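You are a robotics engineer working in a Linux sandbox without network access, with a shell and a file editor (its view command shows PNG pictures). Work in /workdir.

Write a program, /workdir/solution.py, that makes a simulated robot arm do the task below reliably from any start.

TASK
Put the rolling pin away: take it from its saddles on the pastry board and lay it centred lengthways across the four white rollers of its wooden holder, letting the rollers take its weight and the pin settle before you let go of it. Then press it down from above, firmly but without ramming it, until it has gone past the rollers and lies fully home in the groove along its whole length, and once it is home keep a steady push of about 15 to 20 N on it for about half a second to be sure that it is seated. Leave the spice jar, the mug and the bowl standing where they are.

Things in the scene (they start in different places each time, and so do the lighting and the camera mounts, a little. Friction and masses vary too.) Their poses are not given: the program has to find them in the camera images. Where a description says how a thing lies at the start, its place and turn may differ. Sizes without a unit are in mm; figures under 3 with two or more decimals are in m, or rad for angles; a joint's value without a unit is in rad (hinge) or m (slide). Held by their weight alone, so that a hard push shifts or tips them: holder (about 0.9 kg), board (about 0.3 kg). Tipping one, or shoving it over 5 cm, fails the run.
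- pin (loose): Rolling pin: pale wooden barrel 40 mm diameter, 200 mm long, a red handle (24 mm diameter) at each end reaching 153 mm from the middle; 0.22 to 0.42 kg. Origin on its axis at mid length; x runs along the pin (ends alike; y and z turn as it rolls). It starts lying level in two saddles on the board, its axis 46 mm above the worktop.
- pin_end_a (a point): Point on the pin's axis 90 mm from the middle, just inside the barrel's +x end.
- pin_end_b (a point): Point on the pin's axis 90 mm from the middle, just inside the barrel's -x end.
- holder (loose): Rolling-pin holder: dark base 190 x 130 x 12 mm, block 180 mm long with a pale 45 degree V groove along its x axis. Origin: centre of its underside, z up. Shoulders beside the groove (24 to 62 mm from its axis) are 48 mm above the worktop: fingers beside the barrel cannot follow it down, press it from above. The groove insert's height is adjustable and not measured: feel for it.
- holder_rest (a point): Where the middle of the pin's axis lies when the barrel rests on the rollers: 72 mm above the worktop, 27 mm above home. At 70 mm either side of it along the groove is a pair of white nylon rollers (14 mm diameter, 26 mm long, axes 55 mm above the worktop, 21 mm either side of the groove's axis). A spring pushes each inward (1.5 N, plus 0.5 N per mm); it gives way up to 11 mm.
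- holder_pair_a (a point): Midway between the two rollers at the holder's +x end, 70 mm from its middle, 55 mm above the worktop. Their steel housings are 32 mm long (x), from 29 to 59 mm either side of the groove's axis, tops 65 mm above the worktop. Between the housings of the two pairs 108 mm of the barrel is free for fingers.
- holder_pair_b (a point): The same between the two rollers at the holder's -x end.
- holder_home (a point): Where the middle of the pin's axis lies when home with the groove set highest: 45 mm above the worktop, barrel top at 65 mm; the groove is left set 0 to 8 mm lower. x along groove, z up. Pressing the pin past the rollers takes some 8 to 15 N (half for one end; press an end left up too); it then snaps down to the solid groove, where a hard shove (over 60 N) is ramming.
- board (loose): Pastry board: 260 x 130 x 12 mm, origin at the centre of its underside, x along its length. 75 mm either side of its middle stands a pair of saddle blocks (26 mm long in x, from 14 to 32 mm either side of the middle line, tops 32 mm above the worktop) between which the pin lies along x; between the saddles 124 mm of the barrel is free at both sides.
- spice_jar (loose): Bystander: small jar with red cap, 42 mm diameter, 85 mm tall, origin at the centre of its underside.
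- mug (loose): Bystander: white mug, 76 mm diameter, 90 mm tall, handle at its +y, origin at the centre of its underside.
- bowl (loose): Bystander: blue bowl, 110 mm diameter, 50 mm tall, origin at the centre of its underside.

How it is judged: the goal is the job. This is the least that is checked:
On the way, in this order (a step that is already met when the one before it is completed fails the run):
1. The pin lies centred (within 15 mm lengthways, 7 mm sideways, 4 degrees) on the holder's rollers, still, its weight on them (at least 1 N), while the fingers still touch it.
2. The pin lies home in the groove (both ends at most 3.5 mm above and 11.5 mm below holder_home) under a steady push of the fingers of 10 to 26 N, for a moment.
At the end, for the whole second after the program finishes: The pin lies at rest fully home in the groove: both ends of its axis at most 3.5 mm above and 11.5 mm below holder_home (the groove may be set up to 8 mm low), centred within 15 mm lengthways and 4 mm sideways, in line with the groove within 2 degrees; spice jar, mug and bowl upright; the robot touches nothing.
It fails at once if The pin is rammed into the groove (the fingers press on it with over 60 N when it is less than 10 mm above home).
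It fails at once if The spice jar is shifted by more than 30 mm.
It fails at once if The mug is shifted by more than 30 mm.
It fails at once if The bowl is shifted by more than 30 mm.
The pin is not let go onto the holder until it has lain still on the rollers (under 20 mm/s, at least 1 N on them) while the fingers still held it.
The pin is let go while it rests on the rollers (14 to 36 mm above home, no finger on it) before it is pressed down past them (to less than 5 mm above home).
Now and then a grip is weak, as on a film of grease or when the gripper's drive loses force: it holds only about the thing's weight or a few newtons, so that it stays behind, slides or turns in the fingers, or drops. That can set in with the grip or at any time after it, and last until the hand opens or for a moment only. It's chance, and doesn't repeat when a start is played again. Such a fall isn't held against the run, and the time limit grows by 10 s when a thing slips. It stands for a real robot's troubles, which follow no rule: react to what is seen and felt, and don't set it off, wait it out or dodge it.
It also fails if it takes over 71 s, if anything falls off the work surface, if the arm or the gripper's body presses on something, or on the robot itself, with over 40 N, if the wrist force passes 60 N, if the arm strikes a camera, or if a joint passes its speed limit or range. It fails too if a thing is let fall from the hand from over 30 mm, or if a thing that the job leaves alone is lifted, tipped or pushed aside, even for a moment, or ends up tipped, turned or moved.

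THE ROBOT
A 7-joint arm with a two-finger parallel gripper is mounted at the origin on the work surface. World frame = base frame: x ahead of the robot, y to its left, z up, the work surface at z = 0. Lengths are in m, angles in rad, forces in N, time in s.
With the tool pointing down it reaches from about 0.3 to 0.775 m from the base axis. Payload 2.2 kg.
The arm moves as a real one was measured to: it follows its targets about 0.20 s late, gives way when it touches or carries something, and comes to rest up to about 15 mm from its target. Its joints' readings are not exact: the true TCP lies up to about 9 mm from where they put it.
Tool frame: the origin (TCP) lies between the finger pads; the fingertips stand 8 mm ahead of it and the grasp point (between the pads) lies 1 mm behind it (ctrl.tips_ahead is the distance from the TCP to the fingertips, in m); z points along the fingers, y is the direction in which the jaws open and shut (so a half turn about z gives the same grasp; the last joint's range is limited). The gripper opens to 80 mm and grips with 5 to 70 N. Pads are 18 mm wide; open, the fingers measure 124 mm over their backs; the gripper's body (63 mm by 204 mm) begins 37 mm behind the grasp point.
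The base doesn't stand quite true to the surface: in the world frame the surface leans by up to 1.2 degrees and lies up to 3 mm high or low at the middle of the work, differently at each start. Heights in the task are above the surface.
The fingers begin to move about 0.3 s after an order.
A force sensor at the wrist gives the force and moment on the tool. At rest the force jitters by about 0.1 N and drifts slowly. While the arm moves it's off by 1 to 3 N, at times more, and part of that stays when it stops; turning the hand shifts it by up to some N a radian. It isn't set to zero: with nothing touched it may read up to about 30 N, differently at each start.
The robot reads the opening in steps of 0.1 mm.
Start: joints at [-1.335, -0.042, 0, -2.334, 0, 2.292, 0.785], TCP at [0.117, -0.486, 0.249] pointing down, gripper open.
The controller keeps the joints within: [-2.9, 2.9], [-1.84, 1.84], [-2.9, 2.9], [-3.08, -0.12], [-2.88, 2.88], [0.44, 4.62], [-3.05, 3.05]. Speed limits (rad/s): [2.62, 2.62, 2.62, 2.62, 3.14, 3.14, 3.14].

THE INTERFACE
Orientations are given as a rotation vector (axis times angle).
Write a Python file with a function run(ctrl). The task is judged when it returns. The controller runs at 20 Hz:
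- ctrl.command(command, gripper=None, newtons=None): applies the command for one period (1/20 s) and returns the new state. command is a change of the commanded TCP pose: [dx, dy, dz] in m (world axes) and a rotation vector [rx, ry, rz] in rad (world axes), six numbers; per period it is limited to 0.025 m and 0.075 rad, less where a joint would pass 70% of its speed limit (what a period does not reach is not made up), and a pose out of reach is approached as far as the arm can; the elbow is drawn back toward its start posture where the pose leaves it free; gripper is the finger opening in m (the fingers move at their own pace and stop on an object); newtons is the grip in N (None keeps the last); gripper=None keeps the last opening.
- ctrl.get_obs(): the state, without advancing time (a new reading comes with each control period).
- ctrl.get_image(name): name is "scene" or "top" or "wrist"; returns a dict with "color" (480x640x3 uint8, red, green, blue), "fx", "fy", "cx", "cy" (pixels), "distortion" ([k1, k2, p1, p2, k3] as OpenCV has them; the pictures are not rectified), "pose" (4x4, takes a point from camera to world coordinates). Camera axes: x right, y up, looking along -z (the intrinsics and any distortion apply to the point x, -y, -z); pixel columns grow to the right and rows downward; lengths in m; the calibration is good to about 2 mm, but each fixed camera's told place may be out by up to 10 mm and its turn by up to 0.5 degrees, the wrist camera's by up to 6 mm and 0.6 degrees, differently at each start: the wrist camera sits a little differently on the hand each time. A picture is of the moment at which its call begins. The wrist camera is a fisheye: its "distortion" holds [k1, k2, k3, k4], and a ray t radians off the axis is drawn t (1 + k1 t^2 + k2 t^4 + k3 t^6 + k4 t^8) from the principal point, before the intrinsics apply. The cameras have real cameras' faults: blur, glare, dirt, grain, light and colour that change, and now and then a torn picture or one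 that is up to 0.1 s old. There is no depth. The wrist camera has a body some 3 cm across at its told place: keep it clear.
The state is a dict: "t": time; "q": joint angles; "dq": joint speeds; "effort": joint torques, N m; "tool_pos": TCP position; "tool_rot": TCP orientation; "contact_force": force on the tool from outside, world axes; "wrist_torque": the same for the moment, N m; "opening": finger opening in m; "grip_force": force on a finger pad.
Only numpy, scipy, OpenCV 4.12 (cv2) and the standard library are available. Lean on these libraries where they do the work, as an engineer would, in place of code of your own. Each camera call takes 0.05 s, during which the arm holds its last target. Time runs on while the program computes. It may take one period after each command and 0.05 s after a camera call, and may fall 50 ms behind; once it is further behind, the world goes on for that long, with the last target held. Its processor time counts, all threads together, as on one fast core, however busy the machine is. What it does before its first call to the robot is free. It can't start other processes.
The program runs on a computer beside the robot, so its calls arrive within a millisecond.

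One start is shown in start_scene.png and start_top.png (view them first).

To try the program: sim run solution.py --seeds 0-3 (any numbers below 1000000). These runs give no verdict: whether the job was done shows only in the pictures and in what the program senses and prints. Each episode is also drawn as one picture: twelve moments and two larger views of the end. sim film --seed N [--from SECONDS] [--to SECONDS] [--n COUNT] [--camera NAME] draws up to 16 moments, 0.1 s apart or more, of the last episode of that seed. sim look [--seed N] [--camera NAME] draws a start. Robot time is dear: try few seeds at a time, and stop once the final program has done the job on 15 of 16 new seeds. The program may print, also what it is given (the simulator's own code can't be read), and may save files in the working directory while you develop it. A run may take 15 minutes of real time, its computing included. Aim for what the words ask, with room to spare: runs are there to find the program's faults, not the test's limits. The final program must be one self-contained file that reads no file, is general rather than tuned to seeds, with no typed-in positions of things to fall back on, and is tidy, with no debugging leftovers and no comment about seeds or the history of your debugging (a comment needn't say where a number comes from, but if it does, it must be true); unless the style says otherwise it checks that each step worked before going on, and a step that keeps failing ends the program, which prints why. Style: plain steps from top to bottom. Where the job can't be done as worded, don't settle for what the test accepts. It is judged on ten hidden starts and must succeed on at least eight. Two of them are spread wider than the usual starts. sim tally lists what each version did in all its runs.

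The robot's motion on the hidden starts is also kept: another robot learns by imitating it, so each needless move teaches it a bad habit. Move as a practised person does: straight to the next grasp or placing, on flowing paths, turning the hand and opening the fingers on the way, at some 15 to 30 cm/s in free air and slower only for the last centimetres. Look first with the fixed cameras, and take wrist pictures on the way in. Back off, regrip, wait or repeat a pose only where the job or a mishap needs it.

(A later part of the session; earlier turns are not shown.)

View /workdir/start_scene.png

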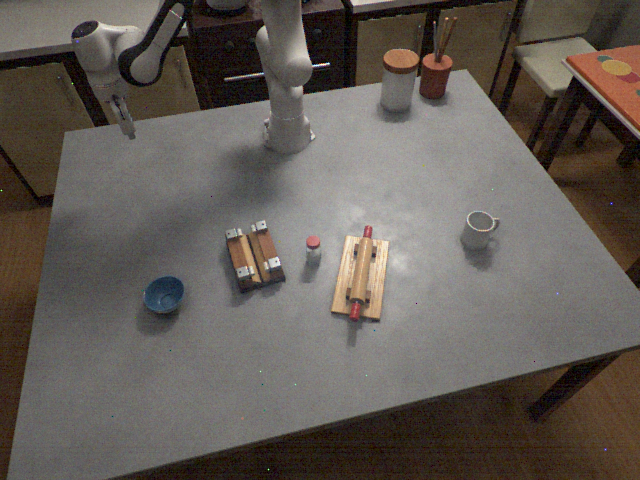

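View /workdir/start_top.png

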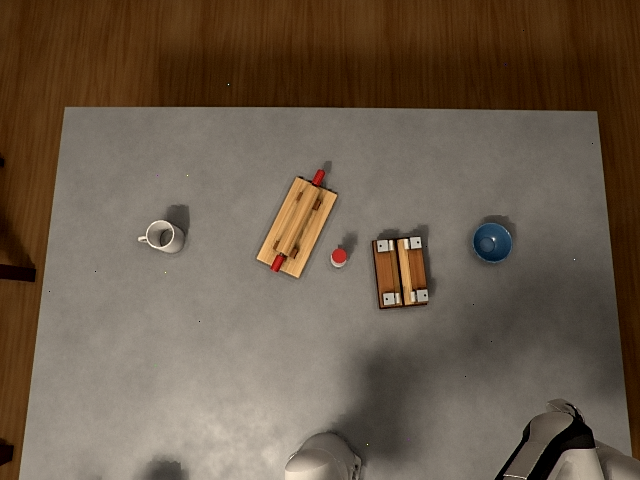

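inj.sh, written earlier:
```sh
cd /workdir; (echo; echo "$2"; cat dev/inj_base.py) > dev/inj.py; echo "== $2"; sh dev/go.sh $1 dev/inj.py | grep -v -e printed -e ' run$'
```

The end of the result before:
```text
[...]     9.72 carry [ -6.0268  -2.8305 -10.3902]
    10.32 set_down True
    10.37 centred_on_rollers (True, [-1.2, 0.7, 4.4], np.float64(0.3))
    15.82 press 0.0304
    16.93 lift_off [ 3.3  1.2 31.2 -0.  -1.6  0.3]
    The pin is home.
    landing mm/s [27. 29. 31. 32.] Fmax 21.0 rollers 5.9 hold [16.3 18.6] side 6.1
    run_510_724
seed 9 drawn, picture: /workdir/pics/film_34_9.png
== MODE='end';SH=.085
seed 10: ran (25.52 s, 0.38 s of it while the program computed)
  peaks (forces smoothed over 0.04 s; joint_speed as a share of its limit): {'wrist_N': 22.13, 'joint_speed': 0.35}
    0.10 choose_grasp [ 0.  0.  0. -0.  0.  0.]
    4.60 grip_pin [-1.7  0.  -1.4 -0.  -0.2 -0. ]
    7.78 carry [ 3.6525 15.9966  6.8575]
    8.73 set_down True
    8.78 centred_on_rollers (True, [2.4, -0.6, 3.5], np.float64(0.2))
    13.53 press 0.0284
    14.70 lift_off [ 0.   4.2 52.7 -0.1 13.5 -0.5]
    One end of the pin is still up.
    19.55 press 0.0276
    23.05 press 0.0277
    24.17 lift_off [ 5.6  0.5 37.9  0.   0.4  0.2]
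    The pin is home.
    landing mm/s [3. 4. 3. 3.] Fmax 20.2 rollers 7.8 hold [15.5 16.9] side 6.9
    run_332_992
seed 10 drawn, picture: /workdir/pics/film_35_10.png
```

```bash
cd /workdir; sh dev/inj.sh 7 "MODE='drop';T0=1.65"; sh dev/inj.sh 11 "MODE='drop';T0=0.55";  cat >> dev/inj_base.py <<'E'
if MODE=='dropend':
    MODE='drop'; _cg=choose_grasp; _n=[0]
    def choose_grasp(scene,o):
        _n[0]+=1; g=_cg(scene,o)
        if _n[0]==2: g[0,3]=SH
        return g
E
sh dev/inj.sh 7 "MODE='dropend';T0=1.3;SH=-.07"
```

```text
== MODE='drop';T0=1.65
seed 7: ran (31.72 s, 0.62 s of it while the program computed)
  peaks (forces smoothed over 0.04 s; joint_speed as a share of its limit): {'wrist_N': 17.4, 'joint_speed': 0.4}
    0.15 choose_grasp [ 0.  0.  0. -0.  0.  0.]
    3.90 grip_pin [-1.7  0.  -0.8 -0.  -0.3  0. ]
    6.15 carry None
    The pin slipped out of the fingers.
    8.32 find_again (array([503., 174.,  27.]), array([0.98, 0.2 , 0.01]))
    8.32 choose_grasp [-85.   0.   0.  12.   0.   0.]
    10.77 grip_pin [83.2  0.  -1.5 -0.   0.   0. ]
    13.92 carry [ 2.837  -9.3345 -2.976 ]
    15.17 set_down True
    18.25 find_again (array([ 554., -237.,   51.]), array([ 0.78, -0.63, -0.02]))
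    18.25 choose_grasp [ 0.  0.  0. -0.  0.  0.]
    20.60 grip_pin [-1.5  0.  -0.3 -0.   0.1  0. ]
    24.05 carry [ 2.0766 -8.7805 -2.5096]
    24.70 set_down True
    24.75 centred_on_rollers (True, [6.1, 1.2, 3.5], np.float64(0.4))
    29.25 press 0.0288
    30.36 lift_off [ 9.3  0.2 35.3  0.  -2.1  0.1]
    The pin is home.
    landing mm/s [27. 30. 32. 31.] Fmax 16.2 rollers 5.7 hold [14.5 15.7] side 6.9
    run_275_101
seed 7 drawn, picture: /workdir/pics/film_36_7.png
== MODE='drop';T0=0.55
seed 11: ran (22.46 s, 0.36 s of it while the program computed)
  peaks (forces smoothed over 0.04 s; joint_speed as a share of its limit): {'wrist_N': 19.94, 'joint_speed': 0.36}
    0.15 choose_grasp [ 0.  0.  0. -0.  0.  0.]
    4.70 grip_pin [-2.1  0.  -1.7 -0.  -0.8  0. ]
    6.05 carry None
    The pin slipped out of the fingers.
    8.29 find_again (array([464.,  -9.,  22.]), array([ 0.8 , -0.59,  0.05]))
    8.29 choose_grasp [ 0.  0.  0. -0.  0.  0.]
    10.64 grip_pin [-1.3  0.  -1.6 -0.   0.2 -0. ]
    13.34 carry [-7.2776  4.5031 -8.5325]
    14.89 set_down True
    14.94 centred_on_rollers (True, [2.0, 1.6, -9.8], np.float64(0.1))
    19.99 press 0.0336
    21.11 lift_off [ 1.7 -0.7 37.9 -0.  -0.1  0.8]
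    The pin is home.
    landing mm/s [16. 22. 27. 19.] Fmax 17.6 rollers 7.2 hold [14.7 17.6] side 8.0
    run_767_589
seed 11 drawn, picture: /workdir/pics/film_37_11.png
== MODE='dropend';T0=1.3;SH=-.07
seed 7: ran (24.86 s, 0.11 s of it while the program computed)
  peaks (forces smoothed over 0.04 s; joint_speed as a share of its limit): {'wrist_N': 20.72, 'joint_speed': 0.23}
    0.15 choose_grasp [ 0.  0.  0. -0.  0.  0.]
    3.90 grip_pin [-1.7  0.  -0.8 -0.  -0.3  0. ]
    4.60 carry None
    The pin slipped out of the fingers.
    5.95 find_again (array([ 547., -229.,   47.]), array([ 0.78, -0.62,  0.  ]))
    5.95 choose_grasp [-70.   0.   0.  -0.   0.   0.]
    7.95 grip_pin [71.9  0.   0.2 -0.   0.   0. ]
    9.15 carry [ 2.5561 -8.7414 -1.8582]
    10.20 set_down True
    11.70 find_again (array([ 549., -230.,   48.]), array([ 0.79, -0.61,  0.  ]))
    11.70 choose_grasp [ 0.  0.  0. -0.  0.  0.]
    13.50 grip_pin [-1.6  0.  -0.1 -0.   0.5 -0. ]
    16.90 carry [ 2.3361 -8.6735 -2.3095]
    17.65 set_down True
    17.70 centred_on_rollers (True, [1.6, 0.3, 2.8], np.float64(0.6))
    22.45 press 0.0287
    23.56 lift_off [-1.7  1.7 42.2 -0.   0.6 -0.6]
    The pin is home.
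    landing mm/s [15.  7.  6.  8.] Fmax 19.6 rollers 7.4 hold [16.6 18.5] side 8.0
    run_275_101
seed 7 drawn, picture: /workdir/pics/film_38_7.png
```

```bash
cd /workdir; python3 dev/notes.py data/run_767_589.pkl | grep -v board | awk '{t=substr($3,2)+0; if (t>10) print}' | cut -c1-130; python3 dev/plot.py data/run_767_589.pkl 10 22; python3 dev/w.py 767_589 -10 -8 -6 -4 -3 -2
```

View /workdir/data/p.png

View /workdir/data/w.png

View /workdir/pics/film_36_7.png

```text
holder 23 t11.44 z105 [ 578.7 -233.9    5.    -0.3   -0.6  -14.1] 0.80  32ms
holder 24 t11.64 z139 [ 580.  -230.2    8.7    0.1   -0.5  -14.5] 0.80  28ms
holder 25 t11.84 z153 [ 581.2 -231.7    8.6    0.2   -0.3  -14.6] 0.65  23ms
holder 26 t12.04 z163 [ 580.  -230.8   11.8    0.3    0.   -14.7] 0.45  22ms
holder 27 t12.24 z166 [ 579.1 -231.9   11.8    0.1    0.1  -15. ] 0.44  24ms
holder 28 t12.44 z163 [ 579.4 -230.4   13.     0.     0.1  -16. ] 0.68  23ms
holder 29 t12.64 z142 [ 578.3 -233.1    4.5   -0.1   -0.1  -13.9] 0.73  30ms
holder 30 t12.84 z116 [ 578.2 -233.5   -3.     0.    -0.1  -14. ] 0.92  28ms
holder 31 t13.04 z100 [ 578.2 -233.2    1.9    0.    -0.1  -13.9] 0.79  28ms
holder 32 t14.89 z73 [ 578.4 -230.5    5.6   -0.    -0.   -14.3] 0.72  28ms
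holder 33 t20.99 z156 [ 578.4 -234.6    1.9   -0.    -0.1  -14.1] 0.67  24ms
pin 22 t11.24 z52 [470.9  -3.6  54.7  -0.2  -3.  -36. ] 0.77 [-3.1 -0.1 -2.3 -0.   1.5 -0.5] 18ms
pin 23 t11.44 z105 [477.5  -5.  107.6  -0.3  -2.8 -35.6] 0.64 [-3.7 -0.1 -2.7 -0.   0.9 -0.6] 18ms
pin 24 t11.64 z139 [478.7 -18.1 142.6  -0.5  -1.6 -33.3] 0.73 [-3.6 -0.2 -3.3 -0.  -0.7 -0.4] 18ms
pin 25 t11.84 z153 [486.1 -56.1 156.6  -0.9  -2.  -28.7] 0.81 [-3.5 -0.2 -3.4 -0.  -0.2 -0.3] 14ms
pin 26 t12.04 z163 [ 505.1 -105.8  166.1   -1.    -1.4  -23. ] 0.83 [-3.5 -0.4 -3.3 -0.  -0.5 -0.4] 18ms
pin 27 t12.24 z166 [ 529.5 -154.6  169.5   -1.1   -1.1  -17.7] 0.66 [-3.5 -0.5 -3.2 -0.  -0.3 -0.4] 16ms
pin 28 t12.44 z163 [ 553.4 -198.   164.4   -1.1   -1.3  -14.8] 0.64 [-3.3 -0.7 -1.7 -0.   0.3 -0.5] 16ms
pin 29 t12.64 z142 [ 567.9 -222.5  139.2   -1.1   -1.   -14.1] 0.73 [-2.7 -0.9  2.9 -0.   0.6 -0.4] 23ms
pin 30 t12.84 z116 [ 573.  -227.   111.2   -0.9   -0.9  -13.9] 0.70 [-2.3 -1.1  5.2 -0.   1.9 -0.3] 22ms
pin 31 t13.04 z100 [ 577.3 -226.4   93.8   -0.7   -0.8  -13.9] 0.71 [-2.  -1.3  6.2 -0.   2.1 -0.2] 23ms
pin 32 t14.89 z73 [ 581.8 -230.8   63.4    0.4   -4.2  -13.8] 0.72 [-1.2 -1.5  9.5  0.   4.2 -0.1] 19ms
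pin 33 t20.99 z156 [ 579.8 -235.7   39.8   -0.    -0.1  -13.3] 0.98 [  4.2   2.8 116.2  -0.1  -0.6  -0.6] 16ms
pin 33 t20.99 z156 [ 579.3 -234.2   49.4   -0.     2.1  -14.2] 0.80 [  3.4   1.4 106.6  -0.1  -2.8   0.3] 27ms
pin 33 t20.99 z156 [ 578.9 -236.1   45.6   -0.1    0.5  -13. ] 0.91 [  3.5   3.4 110.5  -0.2  -1.2  -0.9] 19ms
```

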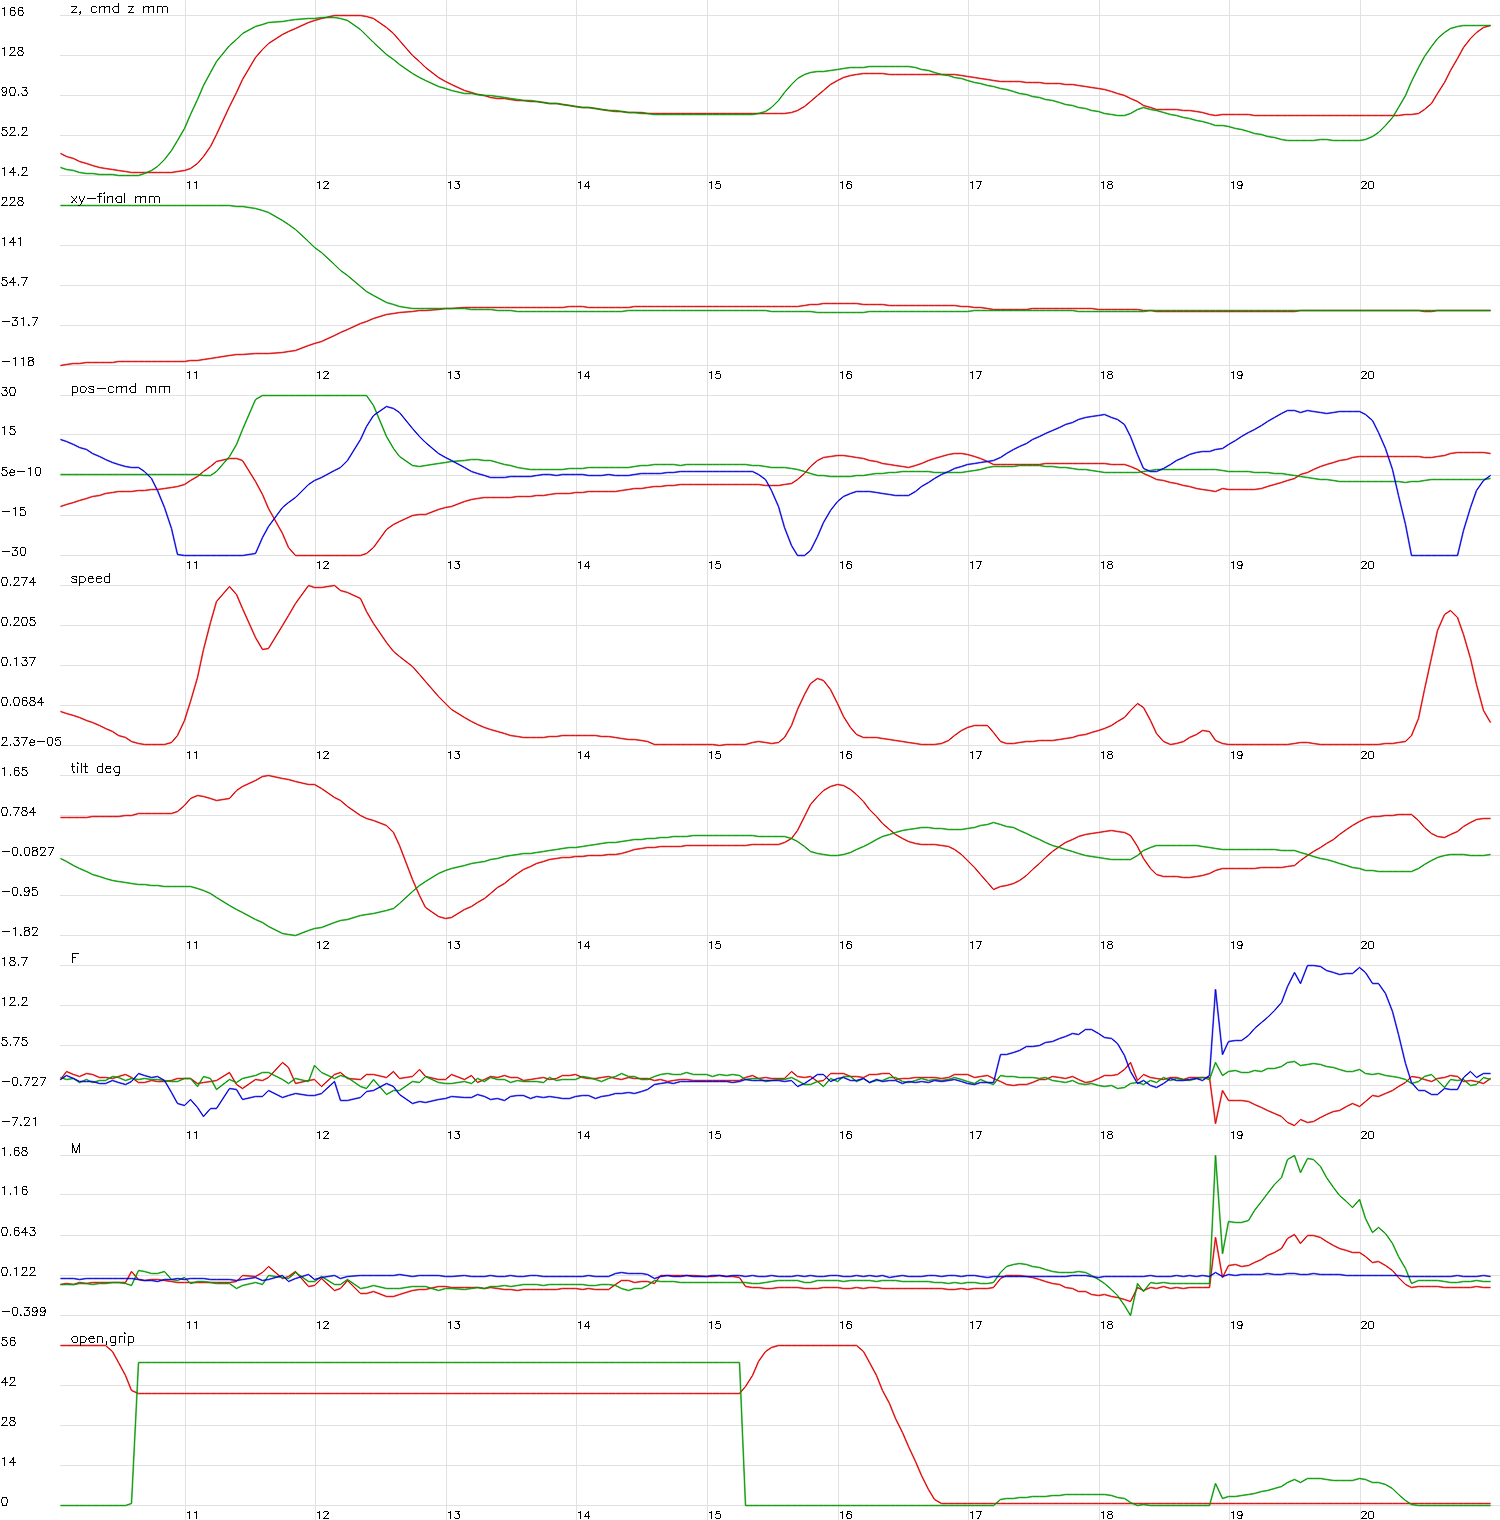

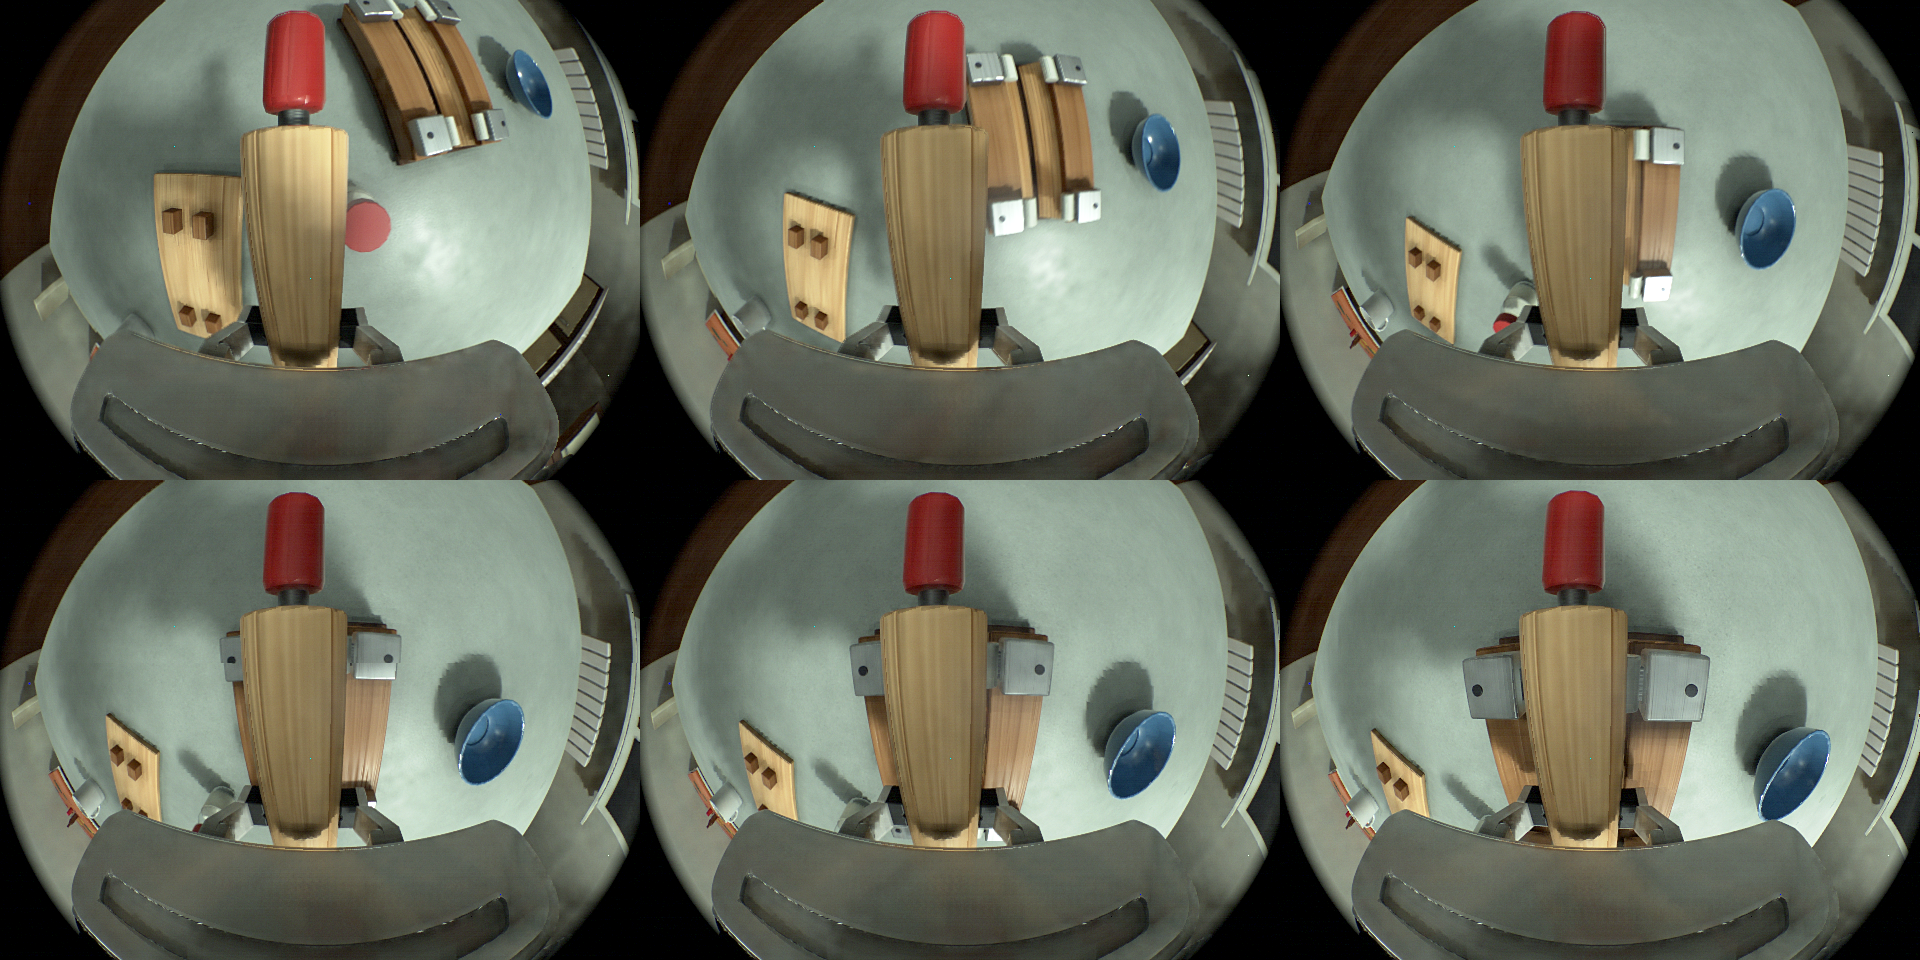

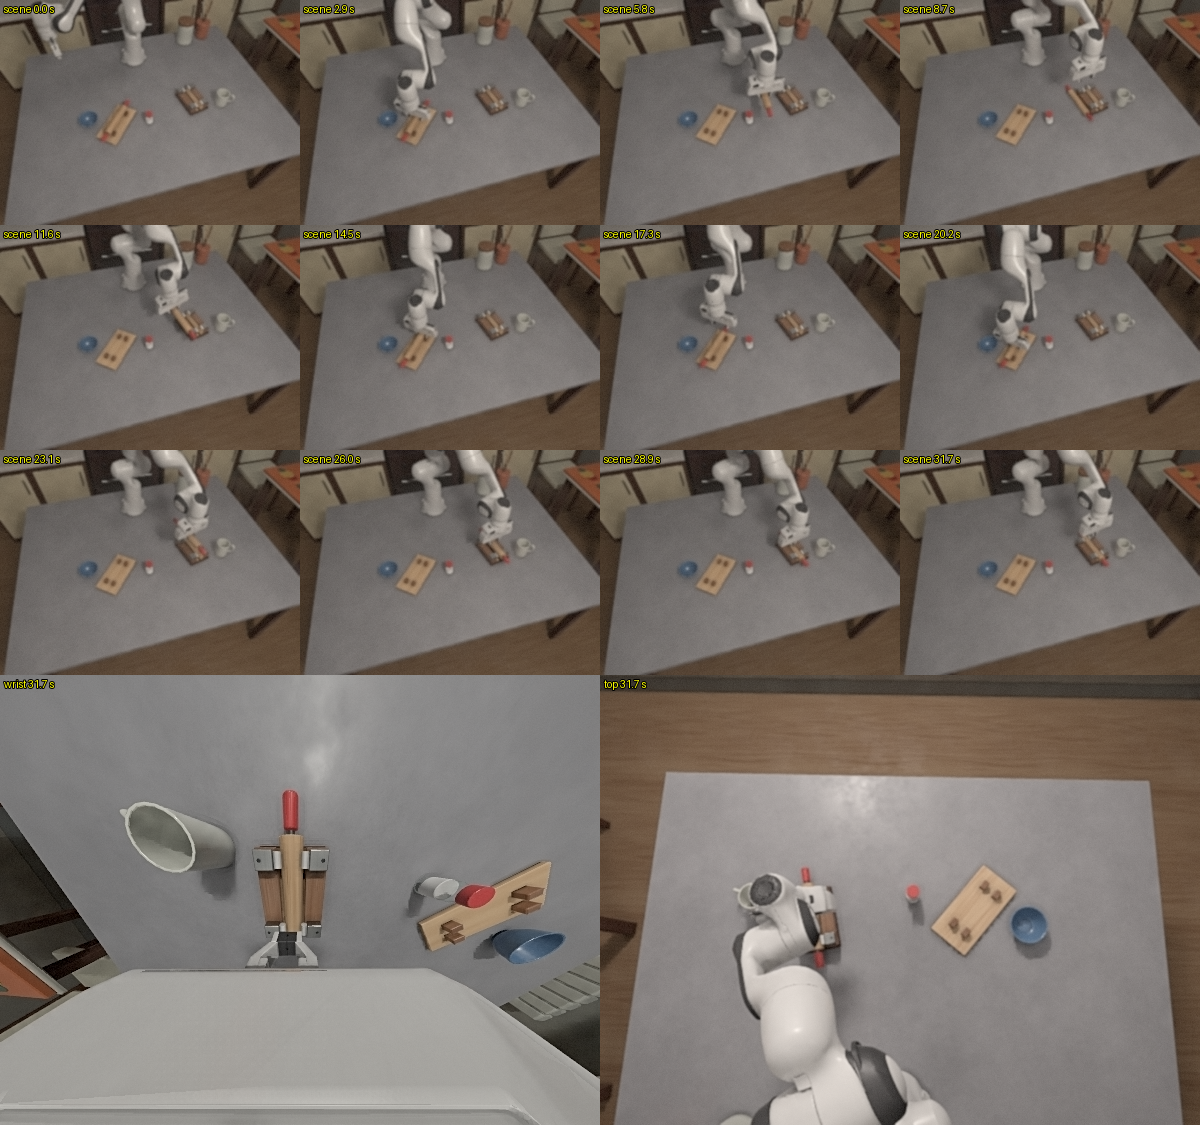

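```bash
cd /workdir; PYTHONPATH=dev python3 - <<'E'
from ed import edit
edit(
"for guess in [self.sightings[-1]] + [","for guess in [self.held] + [",
"(10, 1, 6, 0, 6, 0.5), (16, 6, 3))","(10, 1, 3, 0, 6, 0.5), (16, 6, 3))",
'''        print("The pin is off centre on the rollers by", np.round(on_holder[:3, 3] / MM), "mm.")
        return False
''','''        print("The pin is off centre on the rollers by", np.round(on_holder[:3, 3] / MM), "mm.")
        return False
    scene.holder = raised(scene.holder, on_holder[2, 3])        # the felt height beats the seen one
''')
E
sh dev/inj.sh 7 "MODE='drop';T0=1.9"; sed -n '/^# ---* the arm/,$p' solution.py
```

```text
== MODE='drop';T0=1.9
seed 7: ran (18.96 s, 0.11 s of it while the program computed)
  peaks (forces smoothed over 0.04 s; joint_speed as a share of its limit): {'wrist_N': 21.63, 'joint_speed': 0.23}
    0.15 choose_grasp [ 0.  0.  0. -0.  0.  0.]
    3.90 grip_pin [-1.7  0.  -0.8 -0.  -0.3  0. ]
    6.40 carry None
    The pin slipped out of the fingers.
    7.35 find_again (array([497., 261.,  77.]), array([0.98, 0.21, 0.02]))
    7.35 choose_grasp [ 0.  0.  0. -0.  0.  0.]
    8.85 grip_pin [-1.9  0.  -0.2 -0.   0.  -0. ]
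    10.05 carry [ 1.8238 -8.7752 -1.7118]
    11.40 set_down True
    11.45 centred_on_rollers (True, [2.3, -0.6, 0.0], np.float64(-0.1))
    16.55 press 0.0281
    17.66 lift_off [-1.3 -0.2 40.  -0.  -1.   0.4]
    The pin is home.
    landing mm/s [19. 25. 29. 21.] Fmax 19.6 rollers 7.4 hold [16.5 18.8] side 8.6
    run_275_101
seed 7 drawn, picture: /workdir/pics/film_39_7.png
# ---------------------------------------------------------------- the arm

class Arm:
    """Follows a reference pose. The arm is soft and has friction, so a trim is learnt on the way
    from how far it lies from where the reference was one lag ago."""

    def __init__(self, ctrl):
        self.ctrl = ctrl
        self.read()
        self.reference = self.sent = self.tool
        self.history = [(-np.inf, self.tool)]
        self.trim = np.zeros(6)
        self.grip_order = None
        self.empty_force = self.force[2]        # vertical reading with nothing in the hand
        self.camera_error = np.eye(4)
        self.last_look = -np.inf

    def read(self):
        state = self.ctrl.get_obs()
        self.time, self.opening, self.grip_force = state["t"], state["opening"], state["grip_force"]
        self.tool = pose(state["tool_pos"], state["tool_rot"])
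        self.force = np.array(state["contact_force"])

    @property
    def height(self):
        return self.tool[2, 3]

    def past_reference(self, delay=LAG):
        return next(frame for time, frame in reversed(self.history) if time <= self.time - delay + 1e-3)

    def step(self, reference=None, trimmed=(1, 1, 1)):
        """One control period. trimmed marks the axes along which the trim may learn."""
        if reference is not None:
            self.reference = reference
        error = difference(self.past_reference(), self.tool)
        velocity = (self.past_reference(LAG - PERIOD) - self.past_reference(LAG + PERIOD))[:3, 3] / (2 * PERIOD)
        error[:3] -= velocity * (error[:3] @ velocity) / (velocity @ velocity + 0.05 ** 2)   # mere lateness
        error -= np.clip(error, -DEADBAND, DEADBAND)
        gain = TRIM_GAIN / (1 + velocity @ velocity / 0.13 ** 2)      # fast moves say little about the resting error
        self.trim = np.clip(self.trim + gain * error * np.r_[trimmed, 1, 1, 1], -MAX_TRIM, MAX_TRIM)

        change = difference(moved(self.reference, self.trim), self.sent)
        change = np.r_[limited(change[:3], 0.025), limited(change[3:], 0.075)]
        self.sent = moved(self.sent, change)
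        self.history.append((self.time, self.reference))
        self.ctrl.command(change, gripper=self.grip_order, newtons=GRIP_FORCE)
        self.read()

    def wait(self, seconds, until=lambda: False, trimmed=(1, 1, 1)):
        """Hold still; tells whether the condition came true in time."""
        end = self.time + seconds
        while not until() and self.time < end:
            self.step(trimmed=trimmed)
        return until()

    def stay_lengthways(self):
        """Accept where the hand now is along its x axis, so as not to drag what it touches."""
        along = unit(self.tool[:3, 0] * (1, 1, 0))
        offset = along * (difference(self.tool, self.reference)[:3] @ along)
        self.reference = pose(offset) @ self.reference
        self.trim[:3] -= offset

    def brake(self):
        velocity = difference(self.reference, self.past_reference(3 * PERIOD)) / 3
        for share in (0.7, 0.4, 0.15):
            self.step(moved(self.reference, share * velocity))

    def back_off(self, rise):
        """Take back any downward push and rise."""
        Move(self, [], raised(self.reference, self.height - self.reference[2, 3] + rise), trimmed=(0, 0, 0)).complete()
        self.wait(LAG, trimmed=(0, 0, 0))

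    def look_due(self):
        return self.time - self.last_look > LOOK_INTERVAL - 1e-3

    def look(self):
        """A wrist picture, which also notes where the hand was and what it hides."""
        self.read()
        self.last_look = self.time
        picture = Picture(self.ctrl.get_image("wrist"), fisheye=True)
        picture.frame = self.tool @ self.camera_error @ relative(self.tool, picture.frame)
        picture.tool, picture.hand = self.tool, (self.tool, hand_solids(self.opening))
        self.read()
        return picture


class Move:
    """A flowing move through corner points to a goal that may be revised on the way.

    Corners are (point, rounding distance). The hand turns between the first corner and the last.
    Iterating drives the arm and yields the distance still to go after each period.
    """

    def __init__(self, arm, corners, goal, end_speed=0.0, gentle=False, trimmed=(1, 1, 1)):
        self.arm, self.start, self.trimmed = arm, arm.reference, trimmed
        self.goal = self.planned_goal = goal
        self.turn = difference(goal, self.start)[3:]

        points = [self.start[:3, 3]] + [point for point, _ in corners] + [goal[:3, 3]]
        line = [points[0]]
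        u = np.linspace(0, 1, 40)[:, None]
        for (corner, rounding), following in zip(corners, points[2:]):
            share = 1 if following is points[-1] else 0.5
            before = corner + limited(line[-1] - corner, rounding)
            after = corner + limited(share * (following - corner), rounding)
            line += list((1 - u) ** 2 * before + 2 * u * (1 - u) * corner + u ** 2 * after)
        line = np.array(line + [points[-1]])
        run = np.r_[0, np.cumsum(np.linalg.norm(np.diff(line, axis=0), axis=1) + 1e-7)]
        self.length = run[-1]
        self.run, spacing = np.linspace(0, self.length, int(self.length / (2 * MM)) + 4, retstep=True)
        self.points = np.column_stack([np.interp(self.run, run, axis) for axis in line.T])

        margin = min(70 * MM, 0.25 * self.length) if corners else 0
        u = np.clip((self.run - margin) / (self.length - 2 * margin), 0, 1)
        self.turned = u * u * (3 - 2 * u)

        bend = np.linalg.norm(np.gradient(np.gradient(self.points, spacing, axis=0), spacing, axis=0), axis=1)
        turning = np.gradient(self.turned, spacing) * np.linalg.norm(self.turn)
        speed = np.minimum(np.sqrt(ACCELERATION / (bend + 1e-6)), TURN_RATE / (turning + 1e-6)).clip(0.02, SPEED)
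        if gentle:
            speed = np.minimum(speed, 0.02 + 2.2 * (self.length - self.run))
        speed[[0, -1]] = 0, end_speed
        gain = 2 * ACCELERATION * self.run
        squared = np.minimum.accumulate(speed ** 2 - gain) + gain
        squared = np.minimum.accumulate((squared + gain)[::-1])[::-1] - gain
        speed = np.sqrt(np.maximum(squared, 1e-6))
        self.times = np.r_[0, np.cumsum(2 * spacing / (speed[1:] + speed[:-1]))]

    def __iter__(self):
        arm, revision, clock, last_time = self.arm, np.zeros(6), 0.0, self.arm.time - PERIOD
        while True:
            clock += min(arm.time - last_time, 2 * PERIOD)
            last_time = arm.time
            wanted = difference(self.goal, self.planned_goal) - revision
            revision += np.r_[limited(0.35 * wanted[:3], 3 * MM), limited(0.35 * wanted[3:], 0.025)]
            run, turned, *point = (np.interp(clock, self.times, values)
                                   for values in (self.run, self.turned, *self.points.T))
            frame = moved(self.start, np.r_[point - self.start[:3, 3], turned * self.turn])
            arm.step(moved(frame, revision), self.trimmed)
            yield self.length - run
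            if clock >= self.times[-1] and np.linalg.norm(wanted[:3]) < 1.5 * MM and np.linalg.norm(wanted[3:]) < 0.02:
                return

    def complete(self):
        for _ in self:
            pass


def raised(frame, rise):
    return pose(rise * UP) @ frame


def arch(start, goal, height, rounding):
    """Corners of a path that rises to the height, crosses clear of the base, and comes straight down."""
    here, there = (np.r_[frame[:2, 3], height] for frame in (start, goal))
    corners = [(here, 50 * MM)] if start[2, 3] < height - 15 * MM else []
    crossing = np.linspace(here, there, 21)
    nearest = crossing[np.linalg.norm(crossing[:, :2], axis=1).argmin()]
    if np.linalg.norm(nearest[:2]) < min(0.35, np.linalg.norm(here[:2]), np.linalg.norm(there[:2])):
        corners.append((np.r_[0.42 * unit(nearest[:2]), height], 0.25))
    return corners + [(there, rounding)]


def feel_down(arm, unloaded, push, accepted, seconds, speed, depth):
    """Lower the hand until it is pushed back by `push` newtons, giving way to sideways forces.

    unloaded is the force reading before the touch. Returns True once the hand has been still for
    `seconds` with the push in the accepted range, and False if that does not happen within depth.
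    """
    lowest, end = arm.height - depth, arm.time + 8
    touched, peak, relieved = None, 0.0, 0.0
    heights, steady = [], 0.0
    while arm.height > lowest and arm.time < end:
        force = arm.force - unloaded
        heights.append(arm.height)
        still = len(heights) >= 4 and np.ptp(heights[-4:]) < 0.8 * MM
        steady = steady + PERIOD if still and accepted[0] < force[2] < accepted[1] else 0.0
        if steady > seconds:
            return True
        if touched is None and force[2] > 1.5:
            touched = arm.height
            arm.stay_lengthways()

        # The force now felt answers the reference of one lag ago.
        wanted = arm.past_reference()[2, 3] - (push - force[2]) / ARM_STIFFNESS
        drop = np.clip(0.3 * (arm.reference[2, 3] - wanted), -speed * PERIOD, speed * PERIOD)
        if touched is not None:
            arm.trim[:2] += SIDEWAYS_GIVE * PERIOD * (force[:2] - np.clip(force[:2], -0.7, 0.7))
            # As the rollers give way, unwind the sprung arm so that it does not shoot after the pin.
            if touched - arm.height < 22 * MM:
                peak = max(peak, min(force[2], 15))
                if touched - arm.height > 3 * MM:
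                    relief = max(0, 1.1 * (peak - force[2] - 0.8) / ARM_STIFFNESS - relieved)
                    drop, relieved = drop - relief, relieved + relief
        light = force[2] < 8
        arm.step(raised(arm.reference, -drop), trimmed=(light, light, 0))
    return False


# ---------------------------------------------------------------- the steps of the job

HAND_DOWN = pose(rotvec=(np.pi, 0, 0))      # tool axes over a level frame


class Scene:
    """What is known of the things on the worktop."""

    def __init__(self, pin, board, holder, bystanders):
        self.pin, self.board, self.holder, self.bystanders = pin, board, holder, bystanders
        self.in_saddles = True
        self.margin = 5 * MM        # kept between the hand and the holder, board and worktop
        self.board_sightings, self.holder_sightings = [], []

    def rest(self):
        return raised(self.holder, REST_HEIGHT)

    def saddles(self):
        return raised(self.board, SADDLE_HEIGHT)

    def follow_board(self, offset):
        """How far the fixed camera was out on the board is taken to hold for the other things too."""
        self.holder, self.pin = pose(offset) @ self.holder, pose(offset) @ self.pin
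        self.bystanders = [(centre + offset[:2], radius, top) for centre, radius, top in self.bystanders]

    def sight_board(self, picture, pin):
        """Update the board's pose, which gives a better height than the pin's own outline."""
        board, share = fit_outline(picture, self.board, BOARD, [picture.hand, (pin, PIN)],
                                   (20, 20, 15, 0.5, 0.5, 3), (14, 6, 3) if self.board_sightings else (24, 10, 4))
        if share > 0.5:
            self.board_sightings.append(level(board[:3, 3], heading_of(board)))
            self.board = median_pose(self.board_sightings[-5:])

    def sight_pin(self, picture, guess, reaches=(14, 6, 3)):
        if self.in_saddles and self.board_sightings:
            guess = raised(guess, self.board[2, 3] + SADDLE_HEIGHT - guess[2, 3])
            spread = (15, 15, 0, 0, 0, 3)
        else:
            spread = (20, 20, 12, 0, 0 if self.in_saddles else 8, 4)
        return fit_outline(picture, guess, PIN, [picture.hand, (self.board, BOARD), (self.holder, HOLDER)],
                           spread, reaches)

    def sight_holder(self, picture, pin):
        """Update the holder's pose; returns what this picture alone says of it, or None."""
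        holder, share = fit_outline(picture, self.holder, HOLDER, [picture.hand, (pin, PIN)],
                                    (10, 10, 8, 0.5, 0.5, 2))
        if share < 0.45:
            return None
        self.holder_sightings.append(level(holder[:3, 3], heading_of(holder)))
        self.holder = median_pose(self.holder_sightings[-5:])
        return self.holder_sightings[-1]

    def clearance(self, points):
        """Least room, beyond the margins, between the points and anything they could come down on."""
        def over(frame, half_x, half_y, top, margin=self.margin, radius=0):
            local = apply(np.linalg.inv(frame), points)
            out = abs(local[:, :2]) - (half_x, half_y)
            beside = np.linalg.norm(np.maximum(out, 0), axis=1) + np.minimum(out.max(1), 0) - radius
            return np.maximum(beside - margin, local[:, 2] - top - 0.7 * margin).min()

        rooms = [over(self.board, 1, 1, 0), over(self.board, 0.13, 0.065, 12 * MM),
                 over(self.holder, 0.095, 0.065, 48 * MM)]
        for end in SIDES:
            rooms += [over(self.board @ pose((0.075 * end, 0, 0)), 0.013, 0.032, 32 * MM),
                      over(self.holder @ pose((0.07 * end, 0, 0)), 0.016, 0.059, 65 * MM)]
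        return min(rooms + [over(pose((*centre, self.board[2, 3])), 0, 0, top, 15 * MM, radius)
                            for centre, radius, top in self.bystanders])


def calibrate_wrist_camera(arm):
    """Learn how the camera sits on the hand from where it sees the finger pads."""
    for _ in range(4):
        picture = arm.look()
        seen, share = fit_outline(picture, picture.tool, pad_solids(arm.opening), [],
                                  (5, 5, 5, 0.4, 0.4, 0.4), (16, 8, 4, 3))
        error = relative(seen, picture.tool)
        if share > 0.5 and np.linalg.norm(error[:3, 3]) < 11 * MM:
            arm.camera_error = error
            return
    print("The finger pads are not clear in the wrist picture: using the camera's told place.")


def survey(arm):
    for name in ("top", "top", "scene") * 3:
        picture = Picture(arm.ctrl.get_image(name))
        pin = find_pin(picture, SADDLE_HEIGHT)
< truncated lines 305-308 >
...                            (10, 3, 0, 0, 0, 1), (6, 3))
            scene = Scene(pin, board, holder, find_bystanders(picture, pin, holder))
            arm.read()
            return scene
    raise Failed("the fixed cameras do not show both the pin and the holder")


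def choose_grasp(scene, opening):
    """Tool pose in the pin's frame: upright at its middle, or leant about its axis and shifted
    along it just enough to keep the hand clear of the neighbours."""
    gap = opening / 2 / MM
    body = [(x, y, -38) for x in (-32, 0, 32) for y in np.linspace(-102, 102, 21)]
    fingers = [(x, (gap + out) * side, z) for x in (-10, 10) for side in SIDES
               for out, z in ((0, 8), (11, 8), (15, -10), (22, -22))]
    camera = [(x, y, -65) for x in (60, 95) for y in (-5, 25)]
    underside = MM * np.array(body + fingers + camera)

    leans = (0, 6, -6, 12, -12, 18, -18, 25, -25)
    shifts = (0, 15, -15, 28, -28, 40, -40, 55, -55, 70, -70, 85, -85)
    best, least_cost = None, np.inf
    for lean, shift in itertools.product(leans, shifts):
        cost = abs(lean) + 1.2 * abs(shift) + 20 * (abs(shift) * MM > FINGER_ROOM)
        if cost < least_cost:
            grasp = pose((shift * MM, 0, 0), (np.radians(lean), 0, 0)) @ HAND_DOWN
            shortfall = max(0, -scene.clearance(apply(scene.pin @ grasp, underside))) / MM
            if shortfall < 7 and cost + 25 * shortfall < least_cost:
                best, least_cost = grasp, cost + 25 * shortfall
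    if best is None:
        raise Failed("there is no room for the hand around the pin")
    return best


def holding(arm):
    return 33 * MM < arm.opening < 44 * MM


def reach_pin(arm, scene):
    """Bring the open fingers around the middle of the barrel; tells whether they got there."""
    if not 0.28 < np.linalg.norm(scene.pin[:2, 3]) < REACH:
        raise Failed("the pin is out of reach")
    scene.pin = outward(scene.pin, heading_of(arm.tool))
    arm.grip_order = PICK_OPENING if scene.in_saddles else NARROW_OPENING
    grasp = choose_grasp(scene, arm.grip_order)
    goal = scene.pin @ grasp
    distance = np.linalg.norm((goal - arm.tool)[:2, 3])
    in_line = distance < 12 * MM
    height = max(arm.reference[2, 3], goal[2, 3] + 45 * MM) if distance < 0.1 else 0.2
    move = Move(arm, [] if in_line else arch(arm.reference, goal, height, 0.09), goal, gentle=True)
    sightings = []
    for to_go in move:
        if 15 * MM < to_go < 0.33 and arm.look_due():
            picture = arm.look()
            if scene.in_saddles:
                before = scene.board
                scene.sight_board(picture, scene.pin)
                scene.follow_board((scene.board - before)[:3, 3])
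            pin, share = scene.sight_pin(picture, scene.pin, (14, 6, 3) if len(sightings) > 1 else (24, 10, 4))
            if share > 0.5:
                sightings.append(pin)
                scene.pin = median_pose(sightings[-5:])
            move.goal = scene.pin @ grasp
        unseen = to_go < 55 * MM and not sightings and move.length > 0.15
        blocked = to_go < 70 * MM and arm.force[2] - arm.empty_force > 9
        if unseen or blocked:
            print("The pin is not where it was expected." if unseen else "The hand came down on something.")
            arm.grip_order = PICK_OPENING
            arm.back_off(25 * MM)
            scene.margin += 4 * MM * blocked
            return False
        if to_go < 5 * MM and np.linalg.norm((move.goal - arm.tool)[:3, 3]) < 15 * MM:
            arm.grip_order = 0.0        # the fingers take longer to arrive than the arm
    return True


def grip_pin(arm, scene):
    """Close the fingers. Returns the grip, or None if it is not firm on the barrel."""
    arm.grip_order = 0.0
    arm.wait(0.6, lambda: arm.opening < 52 * MM)
    arm.empty_force = arm.force[2]
    if not arm.wait(0.8, lambda: holding(arm) and arm.grip_force > 0.7 * GRIP_FORCE, trimmed=(0, 0, 0)):
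        print(f"No firm grip: {arm.opening / MM:.0f} mm, {arm.grip_force:.0f} N.")
        return None
    # The pads centre the pin and square it; its place along and across them stays as it was seen.
    seen = relative(arm.tool, scene.pin)
    return Grip(pose(seen[:3, 3] * (1, 0, 1), (0, -np.arctan2(seen[2, 0], seen[0, 0]), 0)) @ HAND_DOWN)


class Grip:
    """Keeps track of how the pin lies in the fingers."""

    def __init__(self, held):
        self.held = self.as_gripped = held
        self.sightings = [held, held]
        self.in_sight = True

    def watch(self, picture, scene):
        """One poor picture is let pass; after that the pin is sought at other slants too."""
        others = [picture.hand, (scene.board, BOARD), (scene.holder, HOLDER)]
        slants = () if self.in_sight else np.radians((12, -12, 24, -24, 0))
        best, best_share = None, 0.5
        for guess in [self.held] + [pose(rotvec=(0, slant, 0)) @ self.as_gripped for slant in slants]:
            pin, share = fit_outline(picture, picture.tool @ guess, PIN, others, (10, 1, 3, 0, 6, 0.5), (16, 6, 3))
            if share > best_share:
                best, best_share = relative(picture.tool, pin), share
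            if best_share > 0.65:
                break
        self.in_sight = best is not None
        if best is not None:
            self.sightings.append(best)
            change = difference(median_pose(self.sightings[-3:]), self.as_gripped)
            # Depth and slant are seen less exactly than they were known at the grip.
            slid, turned = abs(change[2]) > 6 * MM, abs(change[4]) > np.radians(5)
            self.held = moved(self.as_gripped, change * (1, 0, slid or turned, 0, turned, 0))

    def tool_for(self, pin):
        return pin @ np.linalg.inv(self.held)


def carry(arm, scene, grip, place, sight):
    """Bring the pin to just above place(), which sight(picture, pin) keeps up to date. Returns the
    force reading with the pin hanging in the hand, or None if the pin is lost."""
    scene.holder, scene.board = (outward(frame, heading_of(arm.tool)) for frame in (scene.holder, scene.board))
    scene.holder_sightings, scene.board_sightings = [], []

    def goal():
        return grip.tool_for(raised(place(), LAY_GAP))

    near = np.linalg.norm((goal() - arm.tool)[:2, 3]) < 20 * MM
    height = place()[2, 3] + 40 * MM if near else scene.holder[2, 3] + CARRY_HEIGHT
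    move = Move(arm, arch(arm.reference, goal(), height, 55 * MM), goal(), end_speed=0.02, gentle=True)
    start, forces = arm.height, []
    for to_go in move:
        if not holding(arm):
            arm.brake()
            return None
        if to_go < min(35 * MM, 0.4 * move.length):
            forces.append(arm.force)
            if len(forces) > 6 and min(f[2] for f in forces[-2:]) > np.median(forces, axis=0)[2] + 2:
                break
        if to_go > 6 * MM and arm.look_due() and (near or arm.height > start + 30 * MM or to_go < 0.15):
            picture = arm.look()
            grip.watch(picture, scene)
            if to_go < 0.3:
                sight(picture, picture.tool @ grip.held)
            move.goal = goal()
    return np.median(forces[:-2], axis=0)


def set_down(arm, hanging):
    """Lower the pin until what is below it has taken its weight and it has settled."""
    weight = np.clip(arm.empty_force - hanging[2], 2.2, 4.1)
    settled = feel_down(arm, hanging, weight + 0.5, (weight - 0.6, weight + 3), 0.27, 0.025, LAY_GAP + 14 * MM)
    if not settled:
        print("The pin did not come to rest where it should.")
    return settled and holding(arm)


def centred_on_rollers(arm, scene, grip):
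    picture = arm.look()
    grip.watch(picture, scene)
    scene.pin = picture.tool @ grip.held
    scene.sight_holder(picture, scene.pin)
    on_holder = relative(scene.rest(), scene.pin)
    if (abs(on_holder[:3, 3]) > np.array([10, 5, 10]) * MM).any() or abs(heading_of(on_holder)) > np.radians(3):
        print("The pin is off centre on the rollers by", np.round(on_holder[:3, 3] / MM), "mm.")
        return False
    scene.holder = raised(scene.holder, on_holder[2, 3])        # the felt height beats the seen one
    return True


def find_again(arm, scene):
    """Open the hand and find where the pin has come to rest: right below it, or else from higher up."""
    arm.grip_order = PICK_OPENING
    arm.wait(0.3, trimmed=(0, 0, 0))
    arm.wait(1.2, lambda: arm.opening > 60 * MM, trimmed=(0, 0, 0))
    if np.linalg.norm((scene.rest() - arm.tool)[:2, 3]) < 60 * MM:
        scene.pin, scene.in_saddles = scene.rest(), False
    if np.linalg.norm((scene.pin - arm.tool)[:2, 3]) < 0.1:
        pin, share = scene.sight_pin(arm.look(), scene.pin)
        if share > 0.65 and np.linalg.norm((pin - scene.pin)[:3, 3]) < 12 * MM:
            scene.pin = pin
            return

    scene.in_saddles = False
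    scene.holder_sightings, scene.board_sightings = [], []
    radial = np.arctan2(arm.tool[1, 3], arm.tool[0, 3])
    over = level(np.r_[arm.reference[:2, 3], 0.24], heading_of(arm.reference)) @ HAND_DOWN
    drawn_back = level([0.4 * np.cos(radial), 0.4 * np.sin(radial), 0.36], radial) @ HAND_DOWN
    for viewpoint in (over, drawn_back):
        Move(arm, [], viewpoint).complete()
        previous, misses, end = None, 0, arm.time + 6
        while misses < 3 and arm.time < end:
            arm.wait(0.2)
            pin = spot_fallen_pin(arm.look(), scene)
            if pin is None:
                misses += 1
            elif previous is not None and np.linalg.norm((pin - previous)[:2, 3]) < 3 * MM:
                scene.pin = pin
                return
            previous = pin
    raise Failed("the pin cannot be found lying still")


def spot_fallen_pin(picture, scene):
    """The pin's pose, or None. It may have knocked the holder or the board, so they are sighted too."""
    best, best_share = None, 0.5
    for height in (PIN_RADIUS, SADDLE_HEIGHT, REST_HEIGHT):
        guess = find_pin(picture, scene.board[2, 3] + height)
        if guess is not None:
            pin, share = scene.sight_pin(picture, guess, (14, 8, 4, 3))
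            if share > best_share:
                best, best_share = pin, share
    if best is not None:
        scene.sight_holder(picture, best)
        scene.sight_board(picture, best)
    return best


def is_in_groove(scene):
    x, y, z = relative(scene.rest(), scene.pin)[:3, 3]
    return abs(x) < 40 * MM and abs(y) < 8 * MM and z < -14 * MM and abs(relative(scene.holder, scene.pin)[1, 0]) < 0.1


def lay_on_rollers(arm, scene, grip):
    """Tells whether the pin lies settled and centred on the rollers, still in the fingers."""
    for _ in range(3):
        hanging = carry(arm, scene, grip, scene.rest, scene.sight_holder)
        if hanging is not None and set_down(arm, hanging) and centred_on_rollers(arm, scene, grip):
            return True
        if hanging is None or not holding(arm):
            print("The pin slipped out of the fingers.")
            return False
    raise Failed("the pin will not settle centred on the rollers")


def return_to_saddles(arm, scene, grip):
    """A pin that could only be gripped near an end goes back to where its middle is free."""
    hanging = carry(arm, scene, grip, scene.saddles, scene.sight_board)
    if hanging is not None and set_down(arm, hanging):
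        scene.pin, scene.in_saddles = arm.tool @ grip.held, True
        let_go(arm, PICK_OPENING)
        arm.back_off(45 * MM)


def place_on_rollers(arm, scene):
    """Pick the pin up and lay it down, starting over after a slip."""
    for _ in range(6):
        grip = grip_pin(arm, scene) if reach_pin(arm, scene) else None
        if grip is not None and abs(grip.held[0, 3]) > FINGER_ROOM + 5 * MM:
            return_to_saddles(arm, scene, grip)
        elif grip is not None and lay_on_rollers(arm, scene, grip):
            return
        find_again(arm, scene)
        if is_in_groove(scene):
            print("The pin fell past the rollers before it could be laid on them; seating it from there.")
            return
    raise Failed("the pin could not be brought to the holder")


def let_go(arm, opening):
    arm.grip_order = opening
    if not arm.wait(1.5, lambda: arm.opening > 45 * MM, trimmed=(0, 0, 0)):
        raise Failed("the fingers do not open")


def press(arm, scene, along):
    """Press on top of the barrel with the fingers shut, `along` from the holder's middle,
    until the push has been steady for half a second. Returns how far below its rest on the
    rollers the pin then lay, or 0 if no steady push was reached."""
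    top = scene.rest()[2, 3] + PIN_RADIUS + arm.ctrl.tips_ahead
    above = scene.holder @ pose((along, 0, top + PRESS_GAP - scene.holder[2, 3])) @ HAND_DOWN
    corner = np.r_[arm.reference[:2, 3], max(above[2, 3], arm.reference[2, 3])]
    for _ in Move(arm, [(corner, 10 * MM)], above, trimmed=(0, 0, 1)):
        if arm.height > top - 20 * MM:
            arm.grip_order = 0.0
    arm.grip_order = 0.0
    if not arm.wait(2, lambda: arm.opening < 36 * MM, trimmed=(0, 0, 1)):
        raise Failed("the fingers do not shut")
    forces = []
    for _ in range(3):
        arm.step(trimmed=(0, 0, 0))
        forces.append(arm.force)
    steady = feel_down(arm, np.mean(forces, axis=0), SEATING_PUSH, (15.7, 19.5), 0.52, 0.03, PRESS_GAP + 48 * MM)
    return top - arm.height if steady else 0.0


def lift_off(arm, scene):
    """Ease off the push and rise. Returns the pin's pose in the holder's frame, or None if unseen."""
    arm.back_off(80 * MM)
    scene.in_saddles = False
    for _ in range(3):
        picture = arm.look()
        fits = [scene.sight_pin(picture, raised(scene.holder, height * MM) @ pose(rotvec=(0, slant, 0)))
                for height, slant in ((41, 0), (57, 0.18), (57, -0.18))]
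        pin, share = max(fits, key=lambda fit: fit[1])
        holder = scene.sight_holder(picture, pin)
        if share > 0.5 and holder is not None:
            return relative(holder, pin)
    return None


def press_home(arm, scene):
    """Press at the middle; if an end stays up, press that end and then the middle again."""
    for _ in range(3):
        stroke = press(arm, scene, 0.0)
        pin = lift_off(arm, scene)
        slant = 0.0 if pin is None else pin[2, 0]
        if abs(slant) > (0.13 if stroke > 26 * MM else 0.08):
            print("One end of the pin is still up.")
            press(arm, scene, np.sign(slant) * 45 * MM)
        elif stroke > 20 * MM:
            if pin is not None and abs(pin[0, 3]) > 15 * MM:
                raise Failed(f"the pin is in the groove, but {pin[0, 3] / MM:.0f} mm off centre")
            return
    raise Failed("the pin does not go home in the groove")


def run(ctrl):
    arm = Arm(ctrl)
    try:
        scene = survey(arm)
        calibrate_wrist_camera(arm)
        place_on_rollers(arm, scene)
        let_go(arm, NARROW_OPENING)
        press_home(arm, scene)
        print("The pin is home.")
    except Failed as reason:
        print("Stopped:", reason)
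```

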